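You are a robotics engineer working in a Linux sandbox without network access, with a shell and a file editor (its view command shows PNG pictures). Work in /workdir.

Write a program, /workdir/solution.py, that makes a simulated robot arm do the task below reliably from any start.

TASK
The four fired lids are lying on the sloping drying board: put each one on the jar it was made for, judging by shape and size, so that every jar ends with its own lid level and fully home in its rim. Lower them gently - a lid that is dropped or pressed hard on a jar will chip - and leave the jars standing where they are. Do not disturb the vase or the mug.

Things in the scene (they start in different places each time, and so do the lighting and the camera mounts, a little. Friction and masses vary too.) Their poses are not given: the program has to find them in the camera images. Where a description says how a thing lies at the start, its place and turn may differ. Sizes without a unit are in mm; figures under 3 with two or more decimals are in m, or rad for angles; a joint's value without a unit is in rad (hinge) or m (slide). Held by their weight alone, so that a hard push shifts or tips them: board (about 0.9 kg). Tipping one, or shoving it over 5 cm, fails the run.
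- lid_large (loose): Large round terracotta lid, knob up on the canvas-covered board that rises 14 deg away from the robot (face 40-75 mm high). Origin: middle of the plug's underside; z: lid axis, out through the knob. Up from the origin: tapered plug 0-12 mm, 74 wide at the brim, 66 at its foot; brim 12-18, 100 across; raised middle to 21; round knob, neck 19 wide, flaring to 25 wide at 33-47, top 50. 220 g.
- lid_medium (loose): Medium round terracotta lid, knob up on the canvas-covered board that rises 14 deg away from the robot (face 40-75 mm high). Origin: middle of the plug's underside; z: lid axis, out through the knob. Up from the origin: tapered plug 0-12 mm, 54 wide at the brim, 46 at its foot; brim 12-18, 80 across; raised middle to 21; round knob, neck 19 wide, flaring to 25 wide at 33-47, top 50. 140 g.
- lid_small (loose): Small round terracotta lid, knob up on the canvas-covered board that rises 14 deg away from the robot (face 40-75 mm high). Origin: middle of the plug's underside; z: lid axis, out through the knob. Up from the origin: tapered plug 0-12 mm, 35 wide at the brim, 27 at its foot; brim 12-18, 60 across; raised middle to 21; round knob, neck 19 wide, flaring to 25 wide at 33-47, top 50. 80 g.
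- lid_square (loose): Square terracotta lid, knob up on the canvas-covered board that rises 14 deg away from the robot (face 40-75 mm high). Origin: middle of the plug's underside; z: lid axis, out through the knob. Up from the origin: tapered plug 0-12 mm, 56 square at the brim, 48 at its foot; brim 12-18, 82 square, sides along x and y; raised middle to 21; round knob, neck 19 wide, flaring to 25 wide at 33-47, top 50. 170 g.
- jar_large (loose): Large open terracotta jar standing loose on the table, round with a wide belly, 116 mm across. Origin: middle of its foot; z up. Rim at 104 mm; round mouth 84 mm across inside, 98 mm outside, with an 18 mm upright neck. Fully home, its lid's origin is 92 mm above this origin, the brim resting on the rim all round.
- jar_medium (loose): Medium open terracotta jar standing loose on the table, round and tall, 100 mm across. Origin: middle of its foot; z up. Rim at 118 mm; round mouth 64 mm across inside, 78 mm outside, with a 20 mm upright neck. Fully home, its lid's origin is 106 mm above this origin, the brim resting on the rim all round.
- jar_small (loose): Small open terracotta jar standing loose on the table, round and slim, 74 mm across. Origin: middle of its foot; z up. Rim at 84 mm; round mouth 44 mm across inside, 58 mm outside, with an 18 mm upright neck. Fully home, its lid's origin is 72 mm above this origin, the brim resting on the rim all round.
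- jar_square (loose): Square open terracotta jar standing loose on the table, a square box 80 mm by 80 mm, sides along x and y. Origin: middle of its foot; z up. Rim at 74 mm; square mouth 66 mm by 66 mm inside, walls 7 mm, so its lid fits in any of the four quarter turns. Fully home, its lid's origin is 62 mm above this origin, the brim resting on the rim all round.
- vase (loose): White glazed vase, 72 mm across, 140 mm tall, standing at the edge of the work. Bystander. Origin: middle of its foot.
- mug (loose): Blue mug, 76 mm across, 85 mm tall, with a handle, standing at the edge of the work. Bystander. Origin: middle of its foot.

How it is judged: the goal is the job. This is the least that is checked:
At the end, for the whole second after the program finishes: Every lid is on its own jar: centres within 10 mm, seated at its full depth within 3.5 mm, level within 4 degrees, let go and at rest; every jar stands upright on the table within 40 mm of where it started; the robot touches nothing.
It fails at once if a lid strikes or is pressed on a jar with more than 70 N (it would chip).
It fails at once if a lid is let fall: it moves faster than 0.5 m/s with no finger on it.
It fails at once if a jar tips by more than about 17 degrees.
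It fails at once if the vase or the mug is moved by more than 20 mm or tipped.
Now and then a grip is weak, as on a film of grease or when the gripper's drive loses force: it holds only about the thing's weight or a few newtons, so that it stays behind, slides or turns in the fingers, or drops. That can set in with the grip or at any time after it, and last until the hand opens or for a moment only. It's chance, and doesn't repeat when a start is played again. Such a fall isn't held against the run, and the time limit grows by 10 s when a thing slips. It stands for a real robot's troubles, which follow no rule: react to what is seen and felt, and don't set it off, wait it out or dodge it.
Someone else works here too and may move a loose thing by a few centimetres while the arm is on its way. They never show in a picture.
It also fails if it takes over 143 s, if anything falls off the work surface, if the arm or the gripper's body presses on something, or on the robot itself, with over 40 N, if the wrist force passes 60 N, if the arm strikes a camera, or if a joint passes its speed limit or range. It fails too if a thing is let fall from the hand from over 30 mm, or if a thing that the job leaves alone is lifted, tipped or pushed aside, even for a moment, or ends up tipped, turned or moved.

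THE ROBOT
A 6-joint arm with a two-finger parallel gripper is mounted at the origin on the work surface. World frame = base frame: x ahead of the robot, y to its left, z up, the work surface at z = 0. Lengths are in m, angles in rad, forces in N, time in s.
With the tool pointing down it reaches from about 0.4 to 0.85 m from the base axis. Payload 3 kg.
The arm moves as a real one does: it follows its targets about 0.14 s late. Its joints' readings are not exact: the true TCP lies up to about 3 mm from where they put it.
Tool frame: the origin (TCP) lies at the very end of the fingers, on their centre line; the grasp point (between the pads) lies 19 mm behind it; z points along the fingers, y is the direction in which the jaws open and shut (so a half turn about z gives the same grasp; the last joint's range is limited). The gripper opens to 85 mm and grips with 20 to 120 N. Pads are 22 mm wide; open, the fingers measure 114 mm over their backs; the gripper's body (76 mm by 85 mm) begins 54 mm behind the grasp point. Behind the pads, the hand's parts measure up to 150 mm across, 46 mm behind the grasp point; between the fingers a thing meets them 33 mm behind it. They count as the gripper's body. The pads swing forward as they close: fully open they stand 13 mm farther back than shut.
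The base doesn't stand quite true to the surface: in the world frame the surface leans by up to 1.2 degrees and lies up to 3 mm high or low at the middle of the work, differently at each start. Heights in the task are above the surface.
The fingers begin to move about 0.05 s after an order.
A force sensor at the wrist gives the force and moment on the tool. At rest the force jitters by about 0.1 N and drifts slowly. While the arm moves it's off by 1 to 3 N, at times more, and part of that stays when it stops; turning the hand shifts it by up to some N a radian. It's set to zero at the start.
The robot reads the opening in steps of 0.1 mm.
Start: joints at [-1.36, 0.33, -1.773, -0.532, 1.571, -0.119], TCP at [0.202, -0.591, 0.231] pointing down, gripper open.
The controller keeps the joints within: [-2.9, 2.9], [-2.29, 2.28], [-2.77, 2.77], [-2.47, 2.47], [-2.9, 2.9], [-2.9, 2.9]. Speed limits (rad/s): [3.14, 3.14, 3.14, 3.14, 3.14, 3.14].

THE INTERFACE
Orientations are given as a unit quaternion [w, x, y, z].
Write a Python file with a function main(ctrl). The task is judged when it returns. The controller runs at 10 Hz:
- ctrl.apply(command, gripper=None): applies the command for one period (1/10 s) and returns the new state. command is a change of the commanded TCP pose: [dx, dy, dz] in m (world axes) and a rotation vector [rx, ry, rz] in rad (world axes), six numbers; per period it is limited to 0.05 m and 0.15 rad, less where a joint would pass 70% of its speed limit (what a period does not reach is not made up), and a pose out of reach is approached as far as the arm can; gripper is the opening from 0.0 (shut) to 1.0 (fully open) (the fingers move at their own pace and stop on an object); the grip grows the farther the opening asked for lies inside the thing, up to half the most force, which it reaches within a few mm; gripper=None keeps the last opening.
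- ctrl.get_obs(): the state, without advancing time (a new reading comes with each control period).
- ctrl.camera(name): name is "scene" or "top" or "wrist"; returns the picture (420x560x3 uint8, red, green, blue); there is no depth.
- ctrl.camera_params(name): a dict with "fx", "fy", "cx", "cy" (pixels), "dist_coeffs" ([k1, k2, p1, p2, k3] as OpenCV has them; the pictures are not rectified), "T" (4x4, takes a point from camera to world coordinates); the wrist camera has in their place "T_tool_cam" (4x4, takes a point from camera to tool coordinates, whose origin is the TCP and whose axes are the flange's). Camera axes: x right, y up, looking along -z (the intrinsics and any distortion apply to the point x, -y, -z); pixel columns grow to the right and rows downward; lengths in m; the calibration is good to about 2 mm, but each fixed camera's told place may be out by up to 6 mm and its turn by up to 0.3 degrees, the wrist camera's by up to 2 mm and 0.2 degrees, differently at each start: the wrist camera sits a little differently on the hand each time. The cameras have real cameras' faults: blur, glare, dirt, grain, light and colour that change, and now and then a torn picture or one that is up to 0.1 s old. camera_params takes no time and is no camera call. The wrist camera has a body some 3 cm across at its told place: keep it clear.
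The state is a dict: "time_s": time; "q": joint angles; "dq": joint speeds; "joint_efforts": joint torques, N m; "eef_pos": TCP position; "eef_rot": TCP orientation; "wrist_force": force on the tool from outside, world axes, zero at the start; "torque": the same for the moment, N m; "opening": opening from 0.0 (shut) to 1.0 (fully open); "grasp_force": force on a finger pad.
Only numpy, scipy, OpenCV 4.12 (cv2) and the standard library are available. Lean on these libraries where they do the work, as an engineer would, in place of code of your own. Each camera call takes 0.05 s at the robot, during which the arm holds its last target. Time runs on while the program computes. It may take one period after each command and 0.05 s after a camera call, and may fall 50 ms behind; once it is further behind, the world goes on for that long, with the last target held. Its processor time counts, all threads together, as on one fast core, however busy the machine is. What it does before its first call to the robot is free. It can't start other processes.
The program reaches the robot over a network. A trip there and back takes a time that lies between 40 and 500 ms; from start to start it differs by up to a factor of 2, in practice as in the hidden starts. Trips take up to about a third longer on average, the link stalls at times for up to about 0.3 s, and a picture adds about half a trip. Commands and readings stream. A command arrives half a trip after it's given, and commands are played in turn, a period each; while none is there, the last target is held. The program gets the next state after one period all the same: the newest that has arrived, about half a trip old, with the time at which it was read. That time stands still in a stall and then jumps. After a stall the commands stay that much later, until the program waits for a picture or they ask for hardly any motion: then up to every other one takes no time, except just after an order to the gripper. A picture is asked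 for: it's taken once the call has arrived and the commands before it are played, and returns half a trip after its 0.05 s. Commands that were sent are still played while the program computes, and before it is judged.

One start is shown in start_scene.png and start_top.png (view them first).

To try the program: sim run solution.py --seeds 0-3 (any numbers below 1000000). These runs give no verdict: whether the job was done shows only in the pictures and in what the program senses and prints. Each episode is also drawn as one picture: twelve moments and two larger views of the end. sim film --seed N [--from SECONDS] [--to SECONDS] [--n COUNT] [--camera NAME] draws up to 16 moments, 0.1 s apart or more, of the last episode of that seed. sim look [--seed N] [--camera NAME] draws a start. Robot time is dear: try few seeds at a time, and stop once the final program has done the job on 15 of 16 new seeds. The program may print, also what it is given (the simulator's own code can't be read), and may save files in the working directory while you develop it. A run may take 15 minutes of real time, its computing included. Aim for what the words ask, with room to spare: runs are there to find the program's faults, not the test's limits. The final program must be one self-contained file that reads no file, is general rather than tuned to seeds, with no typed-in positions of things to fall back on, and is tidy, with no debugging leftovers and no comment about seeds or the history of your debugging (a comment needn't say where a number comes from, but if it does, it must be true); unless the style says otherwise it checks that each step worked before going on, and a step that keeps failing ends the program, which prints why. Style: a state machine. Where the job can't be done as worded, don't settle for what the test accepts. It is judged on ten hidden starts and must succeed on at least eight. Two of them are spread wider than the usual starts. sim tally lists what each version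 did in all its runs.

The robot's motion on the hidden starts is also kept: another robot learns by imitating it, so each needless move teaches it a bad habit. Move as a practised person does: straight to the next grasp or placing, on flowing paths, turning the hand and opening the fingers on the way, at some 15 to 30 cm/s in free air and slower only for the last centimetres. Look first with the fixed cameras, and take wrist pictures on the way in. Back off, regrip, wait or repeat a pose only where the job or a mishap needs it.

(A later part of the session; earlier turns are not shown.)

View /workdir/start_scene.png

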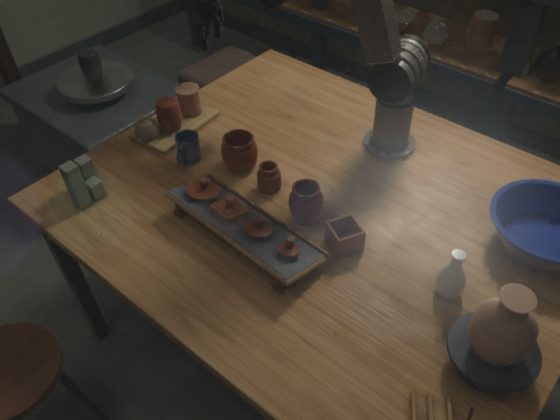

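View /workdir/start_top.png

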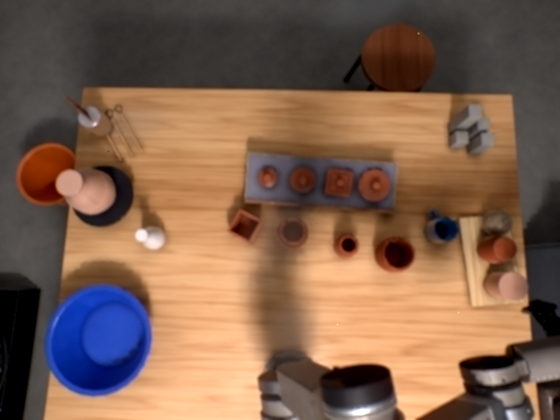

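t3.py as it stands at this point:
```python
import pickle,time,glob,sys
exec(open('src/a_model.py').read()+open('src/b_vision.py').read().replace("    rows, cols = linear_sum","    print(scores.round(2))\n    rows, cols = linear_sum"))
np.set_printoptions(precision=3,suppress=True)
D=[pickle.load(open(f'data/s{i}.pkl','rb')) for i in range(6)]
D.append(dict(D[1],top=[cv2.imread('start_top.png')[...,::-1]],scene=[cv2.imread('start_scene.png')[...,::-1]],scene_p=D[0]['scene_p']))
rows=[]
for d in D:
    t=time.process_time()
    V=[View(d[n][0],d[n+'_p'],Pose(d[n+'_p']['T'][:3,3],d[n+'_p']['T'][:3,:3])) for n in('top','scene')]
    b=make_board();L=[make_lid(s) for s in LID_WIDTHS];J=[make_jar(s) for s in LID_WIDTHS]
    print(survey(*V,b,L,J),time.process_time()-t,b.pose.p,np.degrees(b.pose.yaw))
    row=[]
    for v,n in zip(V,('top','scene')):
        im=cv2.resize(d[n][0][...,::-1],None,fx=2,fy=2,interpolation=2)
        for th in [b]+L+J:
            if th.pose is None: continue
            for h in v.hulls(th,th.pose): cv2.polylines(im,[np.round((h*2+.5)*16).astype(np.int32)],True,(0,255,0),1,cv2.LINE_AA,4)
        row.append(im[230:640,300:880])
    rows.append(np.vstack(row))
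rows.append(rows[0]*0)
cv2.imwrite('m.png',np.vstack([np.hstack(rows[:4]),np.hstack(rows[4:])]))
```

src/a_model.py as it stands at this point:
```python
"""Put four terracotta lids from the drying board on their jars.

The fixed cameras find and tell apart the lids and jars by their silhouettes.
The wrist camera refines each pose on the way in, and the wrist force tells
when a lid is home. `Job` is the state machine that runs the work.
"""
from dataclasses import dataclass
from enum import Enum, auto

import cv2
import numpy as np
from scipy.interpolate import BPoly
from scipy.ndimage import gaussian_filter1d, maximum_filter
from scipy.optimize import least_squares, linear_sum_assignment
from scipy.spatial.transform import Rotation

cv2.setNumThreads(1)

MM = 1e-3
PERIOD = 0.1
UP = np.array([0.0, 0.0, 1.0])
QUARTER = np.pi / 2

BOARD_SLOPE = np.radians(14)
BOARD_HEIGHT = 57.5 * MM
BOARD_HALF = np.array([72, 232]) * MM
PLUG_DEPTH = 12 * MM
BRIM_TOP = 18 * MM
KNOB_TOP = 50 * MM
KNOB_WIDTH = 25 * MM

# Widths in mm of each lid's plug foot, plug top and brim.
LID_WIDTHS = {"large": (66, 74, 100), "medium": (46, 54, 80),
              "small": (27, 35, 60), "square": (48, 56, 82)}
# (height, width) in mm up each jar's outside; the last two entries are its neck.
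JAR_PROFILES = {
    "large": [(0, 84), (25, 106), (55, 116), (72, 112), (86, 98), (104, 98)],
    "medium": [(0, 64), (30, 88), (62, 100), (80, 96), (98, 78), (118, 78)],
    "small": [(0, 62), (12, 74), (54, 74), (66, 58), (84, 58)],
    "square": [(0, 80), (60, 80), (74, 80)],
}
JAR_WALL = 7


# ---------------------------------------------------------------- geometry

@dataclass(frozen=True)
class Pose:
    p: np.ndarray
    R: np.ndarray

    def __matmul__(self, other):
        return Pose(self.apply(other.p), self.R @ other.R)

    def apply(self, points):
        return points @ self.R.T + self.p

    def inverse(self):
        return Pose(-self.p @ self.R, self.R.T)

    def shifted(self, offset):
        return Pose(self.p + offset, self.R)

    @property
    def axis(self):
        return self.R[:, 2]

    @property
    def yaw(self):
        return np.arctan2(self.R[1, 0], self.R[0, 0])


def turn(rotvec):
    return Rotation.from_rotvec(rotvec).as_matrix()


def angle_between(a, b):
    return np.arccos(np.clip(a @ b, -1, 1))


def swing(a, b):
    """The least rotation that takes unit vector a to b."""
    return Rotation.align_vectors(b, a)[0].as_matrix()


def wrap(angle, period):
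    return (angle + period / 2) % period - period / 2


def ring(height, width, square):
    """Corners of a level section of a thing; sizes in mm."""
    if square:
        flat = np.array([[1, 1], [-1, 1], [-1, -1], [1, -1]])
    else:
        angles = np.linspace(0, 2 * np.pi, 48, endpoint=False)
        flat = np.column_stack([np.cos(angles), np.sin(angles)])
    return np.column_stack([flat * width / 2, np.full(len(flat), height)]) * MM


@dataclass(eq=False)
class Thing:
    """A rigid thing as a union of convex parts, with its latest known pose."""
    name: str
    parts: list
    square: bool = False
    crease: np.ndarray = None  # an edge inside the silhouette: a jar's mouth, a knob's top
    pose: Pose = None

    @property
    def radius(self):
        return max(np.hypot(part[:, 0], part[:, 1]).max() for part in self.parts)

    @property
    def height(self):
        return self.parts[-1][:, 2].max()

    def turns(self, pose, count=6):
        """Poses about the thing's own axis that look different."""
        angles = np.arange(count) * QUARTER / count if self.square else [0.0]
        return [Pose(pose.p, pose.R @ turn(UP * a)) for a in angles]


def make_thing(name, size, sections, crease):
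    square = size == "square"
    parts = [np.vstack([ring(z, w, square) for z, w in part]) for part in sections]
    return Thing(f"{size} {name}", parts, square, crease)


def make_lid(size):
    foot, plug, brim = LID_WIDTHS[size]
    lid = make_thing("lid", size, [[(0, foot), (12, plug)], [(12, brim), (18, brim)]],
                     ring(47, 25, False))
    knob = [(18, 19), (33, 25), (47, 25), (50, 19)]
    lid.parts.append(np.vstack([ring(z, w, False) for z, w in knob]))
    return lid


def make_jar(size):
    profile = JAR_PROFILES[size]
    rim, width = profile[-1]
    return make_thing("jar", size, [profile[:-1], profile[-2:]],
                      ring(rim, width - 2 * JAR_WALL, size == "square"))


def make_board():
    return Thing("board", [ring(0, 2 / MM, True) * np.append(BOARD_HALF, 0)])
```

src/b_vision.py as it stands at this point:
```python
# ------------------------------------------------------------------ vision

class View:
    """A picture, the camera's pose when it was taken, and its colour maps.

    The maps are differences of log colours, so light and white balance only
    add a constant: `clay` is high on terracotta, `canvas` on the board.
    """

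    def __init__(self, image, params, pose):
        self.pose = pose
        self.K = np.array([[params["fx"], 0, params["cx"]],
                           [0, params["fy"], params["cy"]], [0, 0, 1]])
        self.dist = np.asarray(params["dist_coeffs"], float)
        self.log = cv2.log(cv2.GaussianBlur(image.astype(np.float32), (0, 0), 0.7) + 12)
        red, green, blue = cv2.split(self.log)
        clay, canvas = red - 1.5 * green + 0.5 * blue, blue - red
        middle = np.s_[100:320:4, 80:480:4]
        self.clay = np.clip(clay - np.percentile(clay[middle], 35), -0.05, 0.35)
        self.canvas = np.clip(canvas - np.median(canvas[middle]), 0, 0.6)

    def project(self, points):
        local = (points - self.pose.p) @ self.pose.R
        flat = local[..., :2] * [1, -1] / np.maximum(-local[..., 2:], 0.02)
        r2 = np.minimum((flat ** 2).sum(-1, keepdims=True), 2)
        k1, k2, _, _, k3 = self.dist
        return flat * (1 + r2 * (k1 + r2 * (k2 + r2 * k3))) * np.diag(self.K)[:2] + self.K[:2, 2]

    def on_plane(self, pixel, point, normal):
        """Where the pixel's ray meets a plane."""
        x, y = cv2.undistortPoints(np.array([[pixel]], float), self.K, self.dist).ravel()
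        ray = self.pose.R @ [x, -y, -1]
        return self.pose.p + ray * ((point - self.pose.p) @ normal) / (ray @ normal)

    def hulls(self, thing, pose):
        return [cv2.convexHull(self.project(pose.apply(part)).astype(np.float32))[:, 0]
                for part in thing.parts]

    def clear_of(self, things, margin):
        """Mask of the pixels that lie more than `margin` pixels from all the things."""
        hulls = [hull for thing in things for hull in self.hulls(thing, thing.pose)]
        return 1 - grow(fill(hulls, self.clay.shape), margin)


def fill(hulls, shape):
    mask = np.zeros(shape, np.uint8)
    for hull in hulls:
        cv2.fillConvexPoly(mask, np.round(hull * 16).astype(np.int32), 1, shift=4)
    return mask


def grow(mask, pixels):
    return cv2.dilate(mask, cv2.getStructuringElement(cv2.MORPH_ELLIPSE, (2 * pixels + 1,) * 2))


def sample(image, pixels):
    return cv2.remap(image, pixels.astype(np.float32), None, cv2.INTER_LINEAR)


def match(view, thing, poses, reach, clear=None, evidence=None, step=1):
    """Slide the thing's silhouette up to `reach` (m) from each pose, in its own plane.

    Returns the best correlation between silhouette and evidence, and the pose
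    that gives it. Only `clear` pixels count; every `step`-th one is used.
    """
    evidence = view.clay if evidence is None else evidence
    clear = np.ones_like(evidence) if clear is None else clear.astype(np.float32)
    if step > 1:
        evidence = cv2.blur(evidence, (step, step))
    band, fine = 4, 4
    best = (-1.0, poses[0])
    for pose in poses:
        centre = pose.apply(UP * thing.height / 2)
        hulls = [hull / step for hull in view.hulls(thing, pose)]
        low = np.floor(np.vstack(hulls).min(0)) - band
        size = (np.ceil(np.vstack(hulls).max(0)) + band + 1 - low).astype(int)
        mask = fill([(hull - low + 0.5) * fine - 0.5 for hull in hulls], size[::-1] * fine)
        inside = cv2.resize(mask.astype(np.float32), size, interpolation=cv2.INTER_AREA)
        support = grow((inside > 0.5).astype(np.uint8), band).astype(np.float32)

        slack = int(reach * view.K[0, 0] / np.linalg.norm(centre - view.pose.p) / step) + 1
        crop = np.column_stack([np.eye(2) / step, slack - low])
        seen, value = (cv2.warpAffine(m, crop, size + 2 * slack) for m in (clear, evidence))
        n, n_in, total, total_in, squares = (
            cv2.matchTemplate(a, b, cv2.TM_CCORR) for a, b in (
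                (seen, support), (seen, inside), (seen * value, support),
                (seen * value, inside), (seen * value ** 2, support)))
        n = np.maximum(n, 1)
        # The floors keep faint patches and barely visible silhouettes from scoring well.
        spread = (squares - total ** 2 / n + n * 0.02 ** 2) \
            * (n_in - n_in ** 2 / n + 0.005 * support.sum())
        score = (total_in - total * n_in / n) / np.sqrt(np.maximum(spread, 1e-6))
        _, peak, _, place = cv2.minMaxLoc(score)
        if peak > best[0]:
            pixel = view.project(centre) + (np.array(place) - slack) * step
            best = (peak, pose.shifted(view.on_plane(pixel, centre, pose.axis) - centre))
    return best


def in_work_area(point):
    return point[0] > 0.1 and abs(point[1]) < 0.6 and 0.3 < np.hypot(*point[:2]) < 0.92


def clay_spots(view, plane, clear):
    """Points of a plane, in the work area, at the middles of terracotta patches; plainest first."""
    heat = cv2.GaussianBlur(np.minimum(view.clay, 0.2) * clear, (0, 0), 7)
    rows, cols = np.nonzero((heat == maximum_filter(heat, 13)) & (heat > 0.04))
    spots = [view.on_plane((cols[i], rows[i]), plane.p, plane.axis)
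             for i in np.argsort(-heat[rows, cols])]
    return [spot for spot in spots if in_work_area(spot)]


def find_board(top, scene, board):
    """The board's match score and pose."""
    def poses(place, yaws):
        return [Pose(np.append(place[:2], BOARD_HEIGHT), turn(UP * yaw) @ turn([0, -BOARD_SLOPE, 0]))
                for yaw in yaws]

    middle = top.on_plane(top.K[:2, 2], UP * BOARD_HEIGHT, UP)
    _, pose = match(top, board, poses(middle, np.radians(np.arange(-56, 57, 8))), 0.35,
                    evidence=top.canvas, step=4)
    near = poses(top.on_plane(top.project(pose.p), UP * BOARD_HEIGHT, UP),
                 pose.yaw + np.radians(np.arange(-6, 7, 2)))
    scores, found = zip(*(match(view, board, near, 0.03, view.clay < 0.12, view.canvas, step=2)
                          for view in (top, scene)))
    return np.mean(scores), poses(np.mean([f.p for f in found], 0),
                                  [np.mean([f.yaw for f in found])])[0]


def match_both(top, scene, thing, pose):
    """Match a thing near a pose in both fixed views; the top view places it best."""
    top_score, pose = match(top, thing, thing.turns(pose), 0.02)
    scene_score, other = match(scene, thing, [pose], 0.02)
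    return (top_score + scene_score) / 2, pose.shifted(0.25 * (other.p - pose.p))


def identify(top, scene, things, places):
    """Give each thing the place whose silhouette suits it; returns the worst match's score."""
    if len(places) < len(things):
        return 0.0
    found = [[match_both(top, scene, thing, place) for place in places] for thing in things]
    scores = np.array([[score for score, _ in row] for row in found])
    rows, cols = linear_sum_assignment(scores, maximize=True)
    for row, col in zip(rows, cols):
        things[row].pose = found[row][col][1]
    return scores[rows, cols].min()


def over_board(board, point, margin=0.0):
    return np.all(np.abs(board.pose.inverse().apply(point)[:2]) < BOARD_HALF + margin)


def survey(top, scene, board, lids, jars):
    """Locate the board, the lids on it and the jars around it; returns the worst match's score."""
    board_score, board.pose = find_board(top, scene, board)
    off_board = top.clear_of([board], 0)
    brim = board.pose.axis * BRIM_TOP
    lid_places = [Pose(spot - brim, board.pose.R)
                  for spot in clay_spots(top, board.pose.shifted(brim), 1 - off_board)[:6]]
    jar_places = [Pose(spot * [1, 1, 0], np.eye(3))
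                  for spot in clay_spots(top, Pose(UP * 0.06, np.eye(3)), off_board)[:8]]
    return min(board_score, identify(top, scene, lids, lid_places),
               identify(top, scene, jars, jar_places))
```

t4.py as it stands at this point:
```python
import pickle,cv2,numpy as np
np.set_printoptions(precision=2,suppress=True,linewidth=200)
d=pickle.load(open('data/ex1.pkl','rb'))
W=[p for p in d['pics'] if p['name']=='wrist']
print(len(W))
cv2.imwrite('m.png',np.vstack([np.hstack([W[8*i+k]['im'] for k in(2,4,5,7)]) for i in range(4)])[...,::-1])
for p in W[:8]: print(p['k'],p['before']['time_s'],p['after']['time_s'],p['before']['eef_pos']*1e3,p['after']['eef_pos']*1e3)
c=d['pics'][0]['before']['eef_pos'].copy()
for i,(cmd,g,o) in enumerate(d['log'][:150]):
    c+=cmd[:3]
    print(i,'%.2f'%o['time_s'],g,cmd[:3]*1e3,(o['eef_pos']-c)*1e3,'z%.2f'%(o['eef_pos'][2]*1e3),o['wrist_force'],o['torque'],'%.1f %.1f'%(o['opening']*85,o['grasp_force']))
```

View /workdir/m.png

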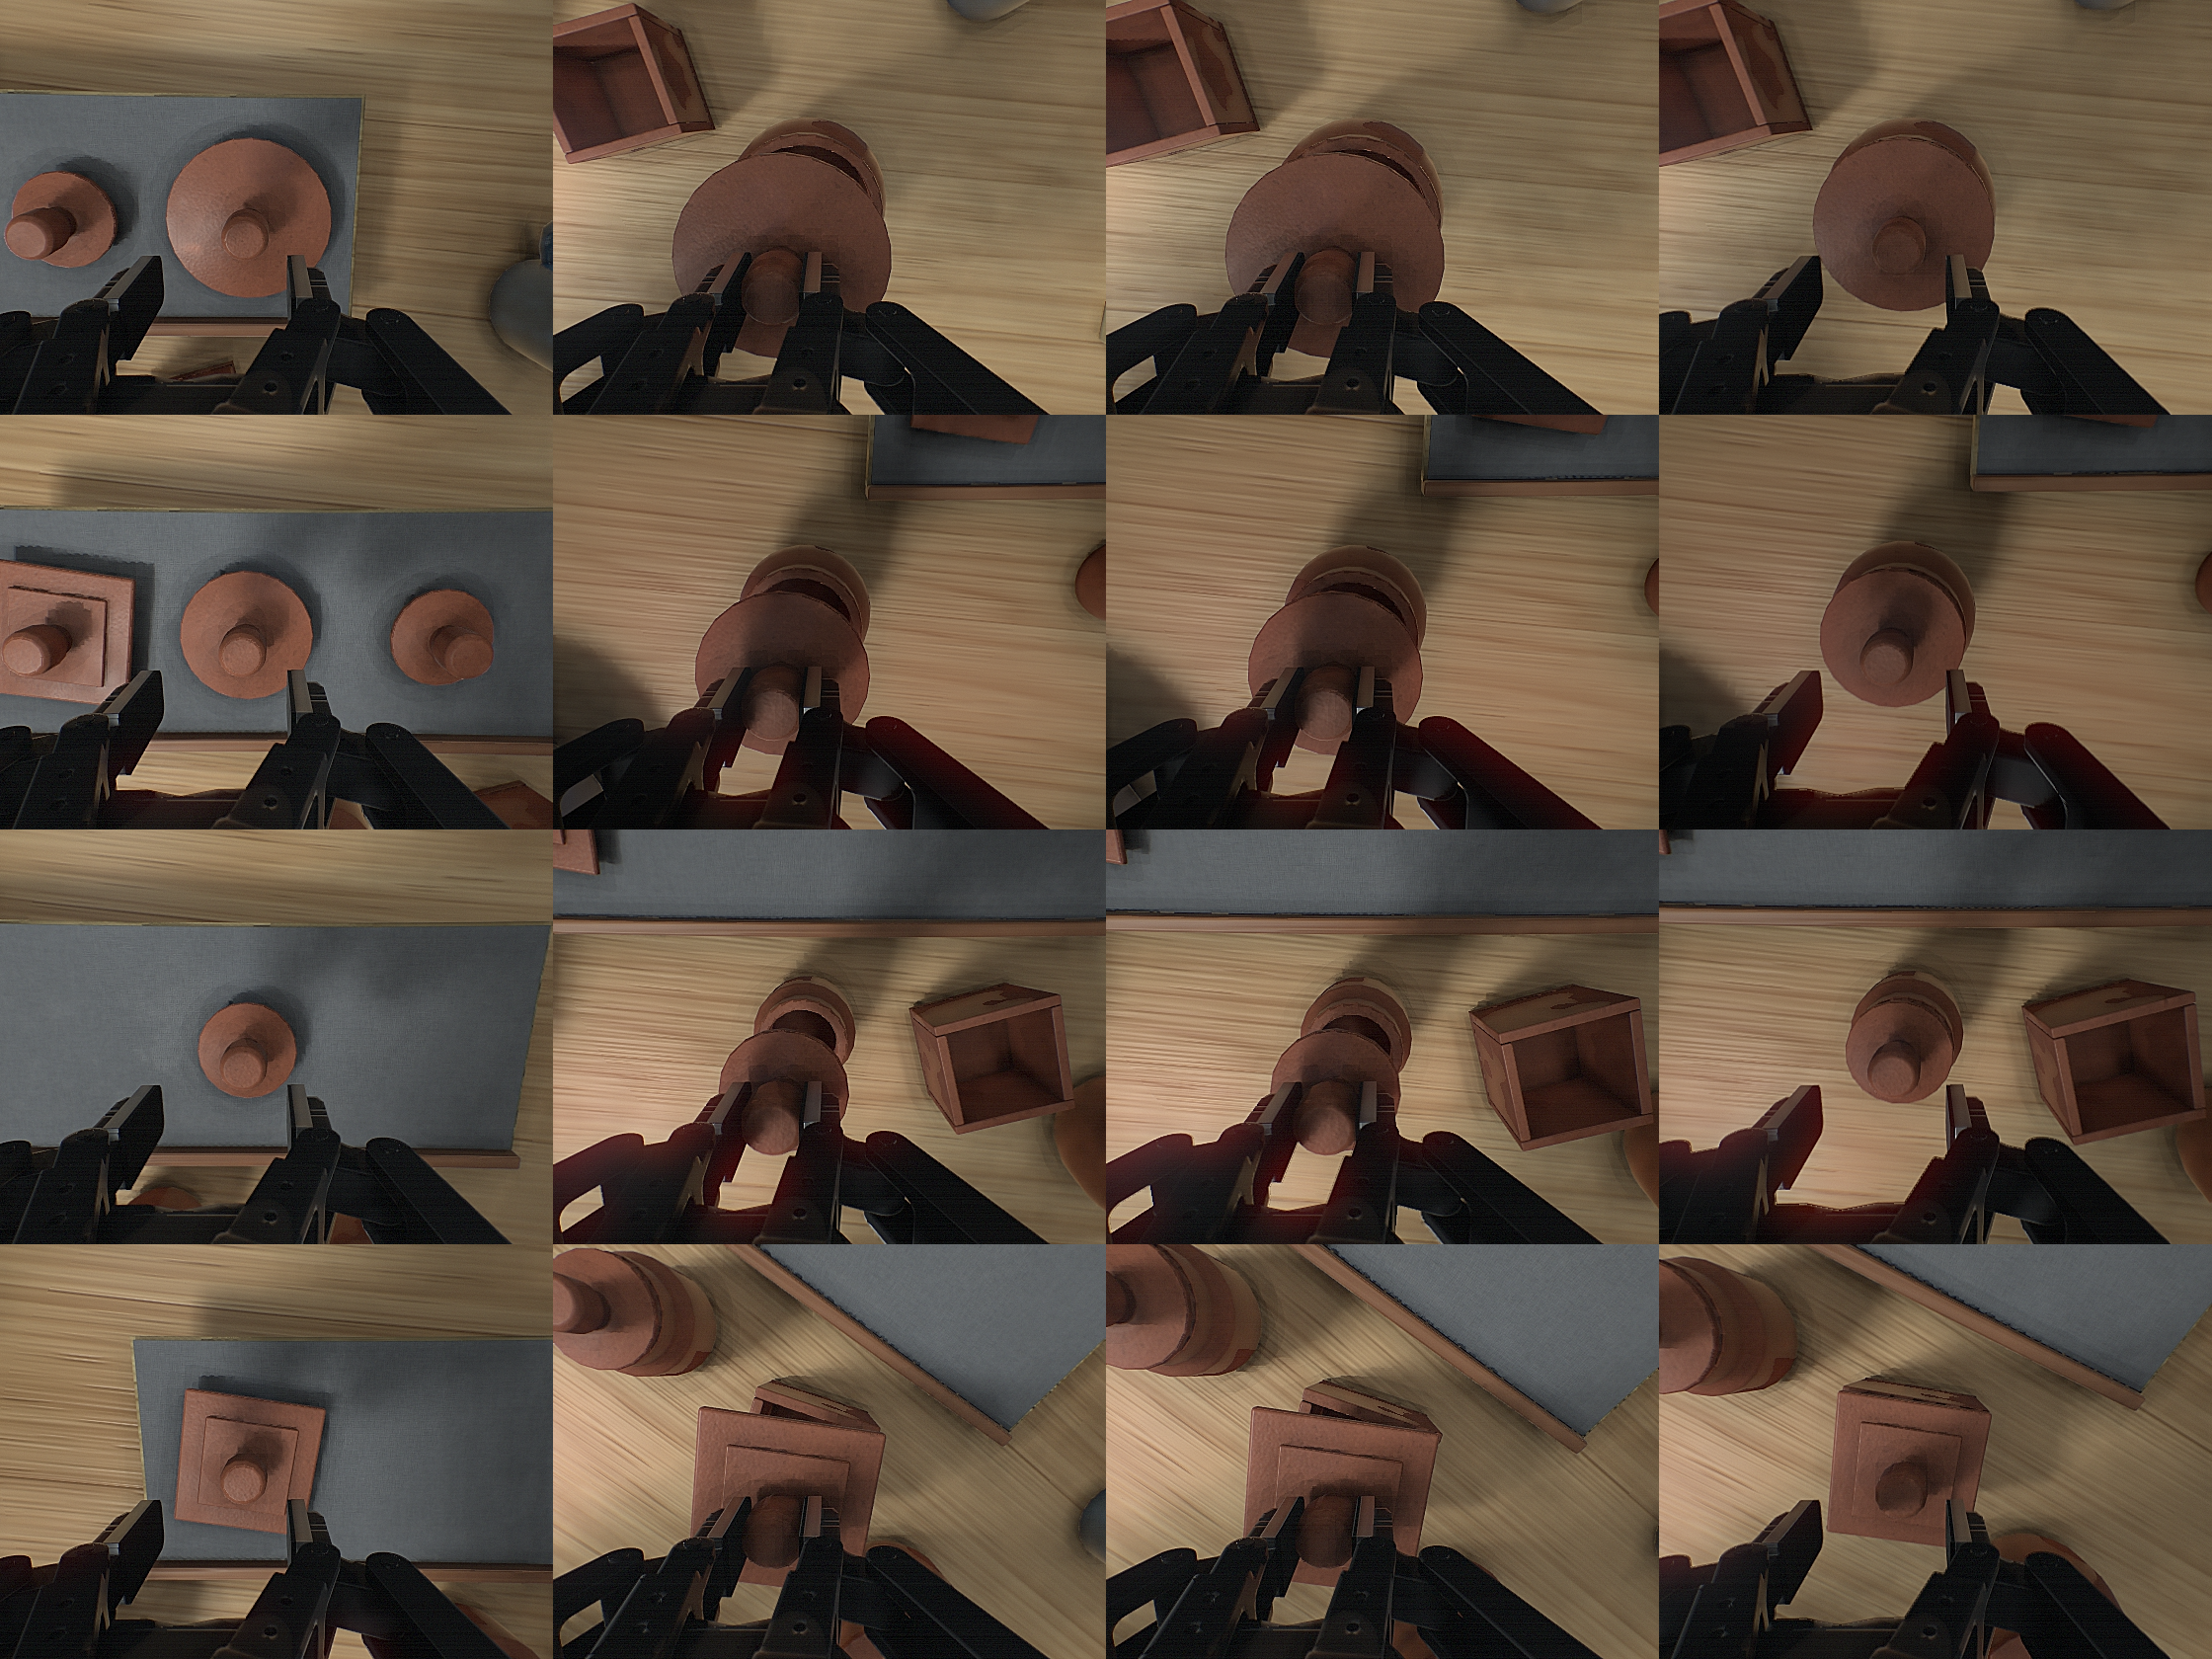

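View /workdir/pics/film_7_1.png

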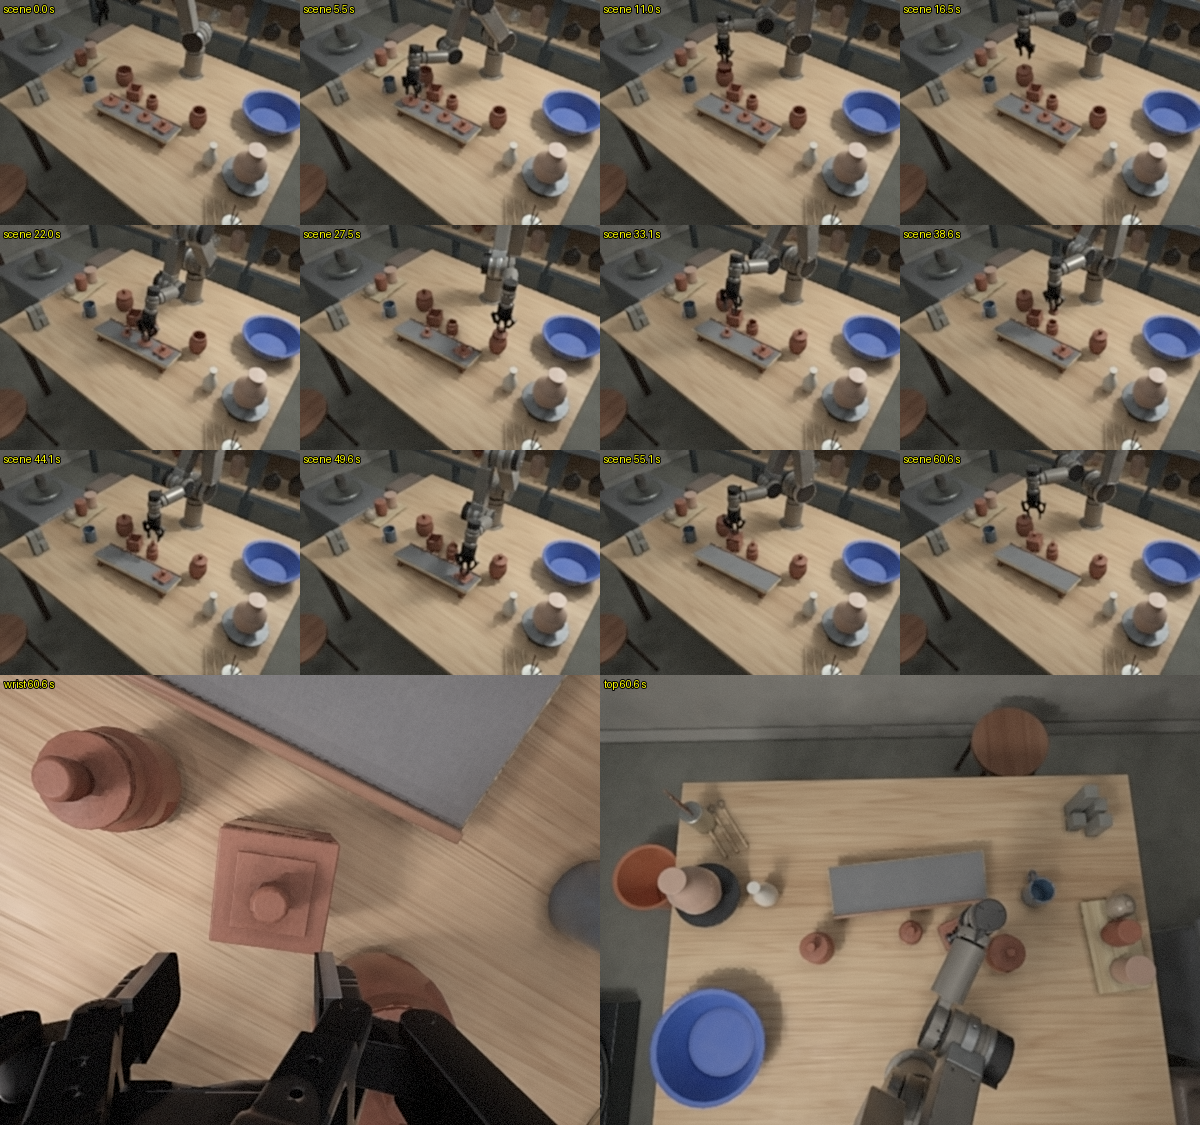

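```bash
cd /workdir; python3 - <<'E'
s=open('src/a_model.py').read()
a=s.index('@dataclass(eq=False)')
s=s[:a]+'''def edge(height, width, square, cue, count=96, thickness=0):
    """Samples along a level section's border; sizes in mm.

    A row holds a point, its outward direction, the cue that marks it in a
    picture, and the depth of the wall below it that belongs to the outline.
    """
    angles = (np.arange(count) + 0.5) * 2 * np.pi / count
    rays = np.column_stack([np.cos(angles), np.sin(angles), np.zeros(count)])
    outward = rays
    if square:
        rays = rays / np.abs(rays).max(1, keepdims=True)
        outward = np.trunc(rays)
    return np.column_stack([(rays * width / 2 + UP * height) * MM, outward,
                            np.tile([*cue, thickness * MM], (count, 1))])


@dataclass(eq=False)
class Thing:
    """A rigid thing as a union of convex parts, with its latest known pose."""
    name: str
    parts: list
    square: bool = False
    edges: np.ndarray = None
    pose: Pose = None

    @property
    def radius(self):
        return max(np.hypot(part[:, 0], part[:, 1]).max() for part in self.parts)

    @property
    def height(self):
        return self.parts[-1][:, 2].max()

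    def turns(self, pose, count=6):
        """Poses about the thing's own axis that look different."""
        angles = wrap(np.arange(count) * QUARTER / count, QUARTER) if self.square else [0.0]
        return [Pose(pose.p, pose.R @ turn(UP * a)) for a in angles]


def solid(sections, square=False):
    return np.vstack([ring(height, width, square) for height, width in sections])


def make_lid(size):
    foot, plug, brim = LID_WIDTHS[size]
    square = size == "square"
    parts = [solid([(0, foot), (12, plug)], square), solid([(12, brim), (18, brim)], square),
             solid([(18, 19), (33, 25), (47, 25), (50, 19)])]
    edges = [edge(18, brim, square, OUTLINE, thickness=6), edge(47, 25, False, CREASE, 24)]
    return Thing(f"{size} lid", parts, square, np.vstack(edges))


def make_jar(size):
    profile = JAR_PROFILES[size]
    square = size == "square"
    rim, width = profile[-1]
    edges = [edge(rim, width - 2 * JAR_WALL, square, MOUTH, 144), edge(rim, width, square, CREASE)]
    return Thing(f"{size} jar", [solid(profile[:-1], square), solid(profile[-2:], square)],
                 square, np.vstack(edges))


def make_board():
    return Thing("board", [ring(0, 2 / MM, True) * np.append(BOARD_HALF, 0)])


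def make_fingers(gap, pose):
    """The rough shape of the fingers, for leaving them out of pictures."""
    side = [(0, 1), (9, 1), (-1, -38), (20, -20), (30, -45), (-4, -60), (35, -70)]
    finger = np.array([(x, gap / 2 / MM + y, z) for x in (-12, 12) for y, z in side]) * MM
    return Thing("fingers", [finger, finger * [1, -1, 1], solid([(-73, 76), (-90, 76)], True)],
                 pose=pose)


'''
s=s.replace("JAR_WALL = 7\n","""JAR_WALL = 7

# Edge cues: weights on the outward fall of clay colour, rise of light, and any change of light.
OUTLINE, MOUTH, CREASE = (1.5, 0, 0.5), (0, 1, 0), (0, 0, 0.7)
""")
open('src/a_model.py','w').write(s)
s=open('src/b_vision.py').read()
s=s.replace('''        self.log = cv2.log(cv2.GaussianBlur(image.astype(np.float32), (0, 0), 0.7) + 12)
        red, green, blue = cv2.split(self.log)
''','''        smooth = cv2.GaussianBlur(image.astype(np.float32), (0, 0), 0.8)
        red, green, blue = cv2.split(cv2.log(smooth + 25))
        self.light = 0.3 * red + 0.6 * green + 0.1 * blue
''').replace("-0.05, 0.35)","-0.05, 0.3)")
s=s.replace('''    def project(self''','''    @cached_property
    def slopes(self):
        """Gradients per pixel: clay along x and y, then light along x and y."""
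        return cv2.merge([cv2.Sobel(m, -1, dx, 1 - dx, scale=1 / 8)
                          for m in (self.clay, self.light) for dx in (1, 0)])

    def project(self''')
s=s.replace('''def in_work_area''','''def edges_seen(view, thing, pose):
    """The thing's edge points in its own frame, their outward normals in the picture, their cues."""
    points, outward, cues, wall = np.split(thing.edges, [3, 6, 9], axis=1)
    eye = pose.inverse().apply(view.pose.p)
    points = points - UP * wall * (((eye - points) * outward).sum(1, keepdims=True) > 0)
    along = view.project(pose.apply(points + MM * np.cross(UP, outward))) \\
        - view.project(pose.apply(points))
    normals = along[:, ::-1] * [-1, 1] / np.linalg.norm(along, axis=1, keepdims=True)
    return points, normals, cues


def edge_strength(view, pixels, normals, cues):
    slopes = sample(view.slopes, pixels)
    clay, light = (slopes[..., i] * normals[:, 0] + slopes[..., i + 1] * normals[:, 1] for i in (0, 2))
    return np.maximum(-clay * cues[:, 0] + light * cues[:, 1] + np.abs(light) * cues[:, 2], 0)


def sweep(view, thing, poses, reach, clear):
    """Of the poses, each slid up to `reach` in its own plane, the one that lies best on edges."""
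    line = np.arange(-reach, reach + 1e-6, 1.25 * MM)
    shifts = np.array([(x, y, 0) for x in line for y in line])
    best = (-1.0, poses[0])
    for pose in poses:
        points, normals, cues = (a[::2] for a in edges_seen(view, thing, pose))
        pixels = view.project(pose.apply(points + shifts[:, None]))
        strength = edge_strength(view, pixels, normals, cues)
        seen = sample(clear, pixels)
        scores = (seen * strength / (strength + 0.06)).sum(1) / (seen.sum(1) + 15)
        if scores.max() > best[0]:
            best = (scores.max(), pose.shifted(pose.R @ shifts[scores.argmax()]))
    return best[1]


def fit(view, thing, pose, spread, clear, reaches=(5, 3, 2)):
    """Pull a thing's edges onto the picture's.

    `spread` is how far the pose may be out, along (m) and about (rad) its own
    axes. Returns the share of visible edge points confirmed, and the pose.
    """
    def moved(x):
        return pose @ Pose((x * spread)[:3], turn((x * spread)[3:]))

    x = np.zeros(6)
    for reach in reaches:
        points, normals, cues = edges_seen(view, thing, moved(x))
        pixels = view.project(moved(x).apply(points))
        seen = sample(clear, pixels[None])[0] > 0
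        offsets = np.arange(-reach, reach + 0.1, 0.25)[:, None]
        strength = edge_strength(view, pixels + offsets[..., None] * normals, normals, cues)
        strength = gaussian_filter1d(strength, 2, axis=0) * (1 - 0.4 * (offsets / reach) ** 2)
        goals = pixels + offsets[strength.argmax(0)] * normals
        use = seen & (strength.max(0) > 0.015)
        if use.sum() < 20:
            return 0.0, pose

        def misfit(x):
            gaps = view.project(moved(x).apply(points[use])) - goals[use]
            return np.append((gaps * normals[use]).sum(1), np.repeat(x, 16) / 4)

        result = least_squares(misfit, x, loss="cauchy", f_scale=0.7, max_nfev=8)
        x = result.x
    return (np.abs(result.fun[:use.sum()]) < 1).sum() / seen.sum(), moved(x)


def in_work_area''')
open('src/b_vision.py','w').write(s)
E
sed -i 's/^from enum import Enum, auto/&\nfrom functools import cached_property\nfrom itertools import permutations, product/' src/a_model.py
cat > lib.py <<'E'
import pickle,time,sys
exec(open('src/a_model.py').read()+open('src/b_vision.py').read())
np.set_printoptions(precision=1,suppress=True,linewidth=200)
def tool(o): return Pose(o['eef_pos'],Rotation.from_quat(o['eef_rot'],scalar_first=True).as_matrix())
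def mkview(d,i):
    p=d['pics'][i];n=p['name'];P=d['P'][n];T=P['T_tool_cam' if n=='wrist' else 'T'];c=Pose(T[:3,3],T[:3,:3])
    return View(p['im'],P,tool(p['after'])@c if n=='wrist' else c)
def draw(im,v,items,clear=None,crop=np.s_[70:370,90:400],k=2,txt=''):
    im=cv2.resize(im[...,::-1],None,fx=k,fy=k,interpolation=2);im=cv2.convertScaleAbs(im,alpha=1.4)
    if clear is not None:
        cs,_=cv2.findContours(cv2.resize(clear,None,fx=k,fy=k),1,1);cv2.drawContours(im,cs,-1,(255,100,0),1)
    for th,po in items:
        for u in v.project(po.apply(edges_seen(v,th,po)[0])): cv2.circle(im,np.round((u*k+(k-1)/2)*16).astype(int),12,(0,255,0) if 'lid' in th.name else (0,255,255),-1,cv2.LINE_AA,4)
    im=im[int(crop[0].start*k):int(crop[0].stop*k),int(crop[1].start*k):int(crop[1].stop*k)].copy()
    cv2.putText(im,txt,(4,16),0,.5,(255,255,255),1);return im
def tile(I,n,f='m.png'):
    I=I+[I[0]*0]*(-len(I)%n);cv2.imwrite(f,np.vstack([np.hstack(I[i:i+n]) for i in range(0,len(I),n)]))
def diff(a,b):
    r=a.inverse()@b;return np.r_[r.p*1e3,np.degrees(Rotation.from_matrix(r.R).as_rotvec())]
E
cat > t5.py <<'E'
from lib import *
d=pickle.load(open('data/ex1.pkl','rb'));I=[]
for n in d['notes']:
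    w=n['what'];po=Pose(n['p'],n['R']);pic=d['pics'][n['pic']];t0=time.process_time();v=mkview(d,n['pic']);T=tool(pic['after']);F=make_fingers(pic['after']['opening']*.085,T);cl=v.clear_of([F],3)
    size=w.split()[-2];l=make_lid(size);j=make_jar(size)
    if w.startswith('held'):
        held=po;q,p=fit(v,l,T@held,np.array([.003,.003,.004,.03,.05,.1]),cl);print(w,round(q,2),diff(T@held,p));it=[(l,p)]
    elif 'lid' in w:
        s,p0=match(v,l,l.turns(po,9),.045,cl,step=3);q,p=fit(v,l,p0,np.array([.005,.005,.006,.02,.02,.1]),cl);print(w,round(s,2),round(q,2),diff(po,p),round(time.process_time()-t0,3));it=[(l,p)]
        if d['pics'][n['pic']+1]['k']==pic['k']: continue
    else:
        q,l.pose=fit(v,l,T@held,np.array([.003,.003,.004,.03,.05,.1]),cl,(9,4,2));print('  inhand',round(q,2),diff(T@held,l.pose))
        cl=v.clear_of([F,l],3)
        s,p0=match(v,j,j.turns(po,12),.045,cl,step=3);p1=sweep(v,j,[po.__class__(p0.p,p0.R@turn(UP*a)) for a in ((-.14,-.07,0,.07,.14) if j.square else (0,))],.01,cl)
        q,p=fit(v,j,p1,np.array([.005,.005,.003,.005,.005,.1]),cl,(3,2));print(w,round(s,2),round(q,2),diff(po,p0),diff(po,p),round(time.process_time()-t0,3));it=[(l,l.pose),(j,p)]
    I.append(draw(pic['im'],v,it,cl,k=1.6))
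tile(I,4)
E
OMP_NUM_THREADS=1 python3 t5.py
```

View /workdir/m.png

```text
large lid 0.86 0.95 [ 1.7 -2.6 -8.3 -0.3  0.4  0.1] 0.037
large lid 0.88 0.95 [ 2.4 -2.9 -4.4 -0.2  0.4 -0. ] 0.026
large lid 0.88 0.94 [ 2.3 -3.6 -3.6 -0.4  0.2 -0. ] 0.025
held large lid 1.0 [-1.4  1.8 -3.7 -0.9 -0.3 -0. ]
  inhand 0.54 [ 0.1 -0.4  0.6  0.3  0.6  0. ]
large jar 0.84 0.8 [ 2.8 -4.3  0.   0.   0.   0. ] [ 5.1 -3.   1.1  0.  -0.  -0. ] 0.04
  inhand 0.59 [ 0.4 -0.2 -0.   1.3  0.6  0. ]
large jar 0.84 0.82 [ 2.6 -4.   0.   0.   0.   0. ] [ 4.  -3.4 -1.  -0.   0.  -0. ] 0.04
medium lid 0.9 0.95 [-1.3 -1.9 -8.1 -0.5  0.  -0. ] 0.025
medium lid 0.92 0.97 [-0.4 -2.  -4.7 -0.6 -0.1 -0. ] 0.022
medium lid 0.91 0.99 [ 0.5 -2.  -3.5 -0.4 -0.3 -0. ] 0.021
held medium lid 1.0 [-1.6  1.7 -3.9 -1.2 -1.1  0.2]
  inhand 0.91 [-1.9  1.8 -4.9 -0.5 -0.2 -0.1]
medium jar 0.83 0.92 [0. 0. 0. 0. 0. 0.] [ 3.2 -1.3 -5.4 -0.   0.   0. ] 0.039
  inhand 0.64 [-0.5  0.3 -0.9 -0.2  0.4  0. ]
medium jar 0.83 0.98 [0. 0. 0. 0. 0. 0.] [ 3.3 -1.1 -5.6  0.   0.  -0.5] 0.039
small lid 0.89 0.97 [-0.3 -2.7 -9.8 -0.2 -0.  -0. ] 0.023
small lid 0.91 0.98 [ 0.6 -2.4 -6.1 -0.3 -0.2  0. ] 0.018
small lid 0.92 0.98 [ 0.7 -2.9 -5.1 -0.4 -0.3 -0. ] 0.022
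held small lid 1.0 [-2.3  1.5 -3.7 -0.6 -0.6 -0. ]
  inhand 0.88 [-1.9  1.6 -4.2  0.  -2.2  0.4]
small jar 0.84 0.81 [ 0.2 -2.2  0.   0.   0.   0. ] [ 3.  -2.5 -6.2  0.  -0.  -0.5] 0.04
  inhand 0.69 [-1.4  1.3 -1.9  0.1 -1.2  0.1]
small jar 0.84 0.85 [ 0.2 -2.   0.   0.   0.   0. ] [ 4.  -2.5 -3.3  0.  -0.  -0. ] 0.04
square lid 0.86 0.92 [-1.6 -1.6 -7.7  0.2  0.6  6.4] 0.056
square lid 0.87 0.96 [-1.7 -1.7 -4.5 -0.1  0.4  6.5] 0.058
square lid 0.87 0.94 [-1.7 -1.6 -3.7 -0.   0.5  6.5] 0.054
held square lid 0.95 [ 0.2  1.6 -0.2  0.2 -0.2  1.3]
  inhand 1.0 [ 1.5  2.9 -5.1 -0.3  2.4  1.2]
square jar 0.78 0.79 [-3.7 -5.   0.   0.   0.  -7.5] [-1.1 -3.5 -1.1 -0.   0.  -8.6] 0.089
  inhand 0.65 [ 1.7  0.4 -5.4  0.1  0.4  1.4]
square jar 0.75 0.69 [-1.4 -4.2  0.   0.   0.  -7.5] [ 6.7  2.9 -3.4 -0.   0.  -9.7] 0.097
```

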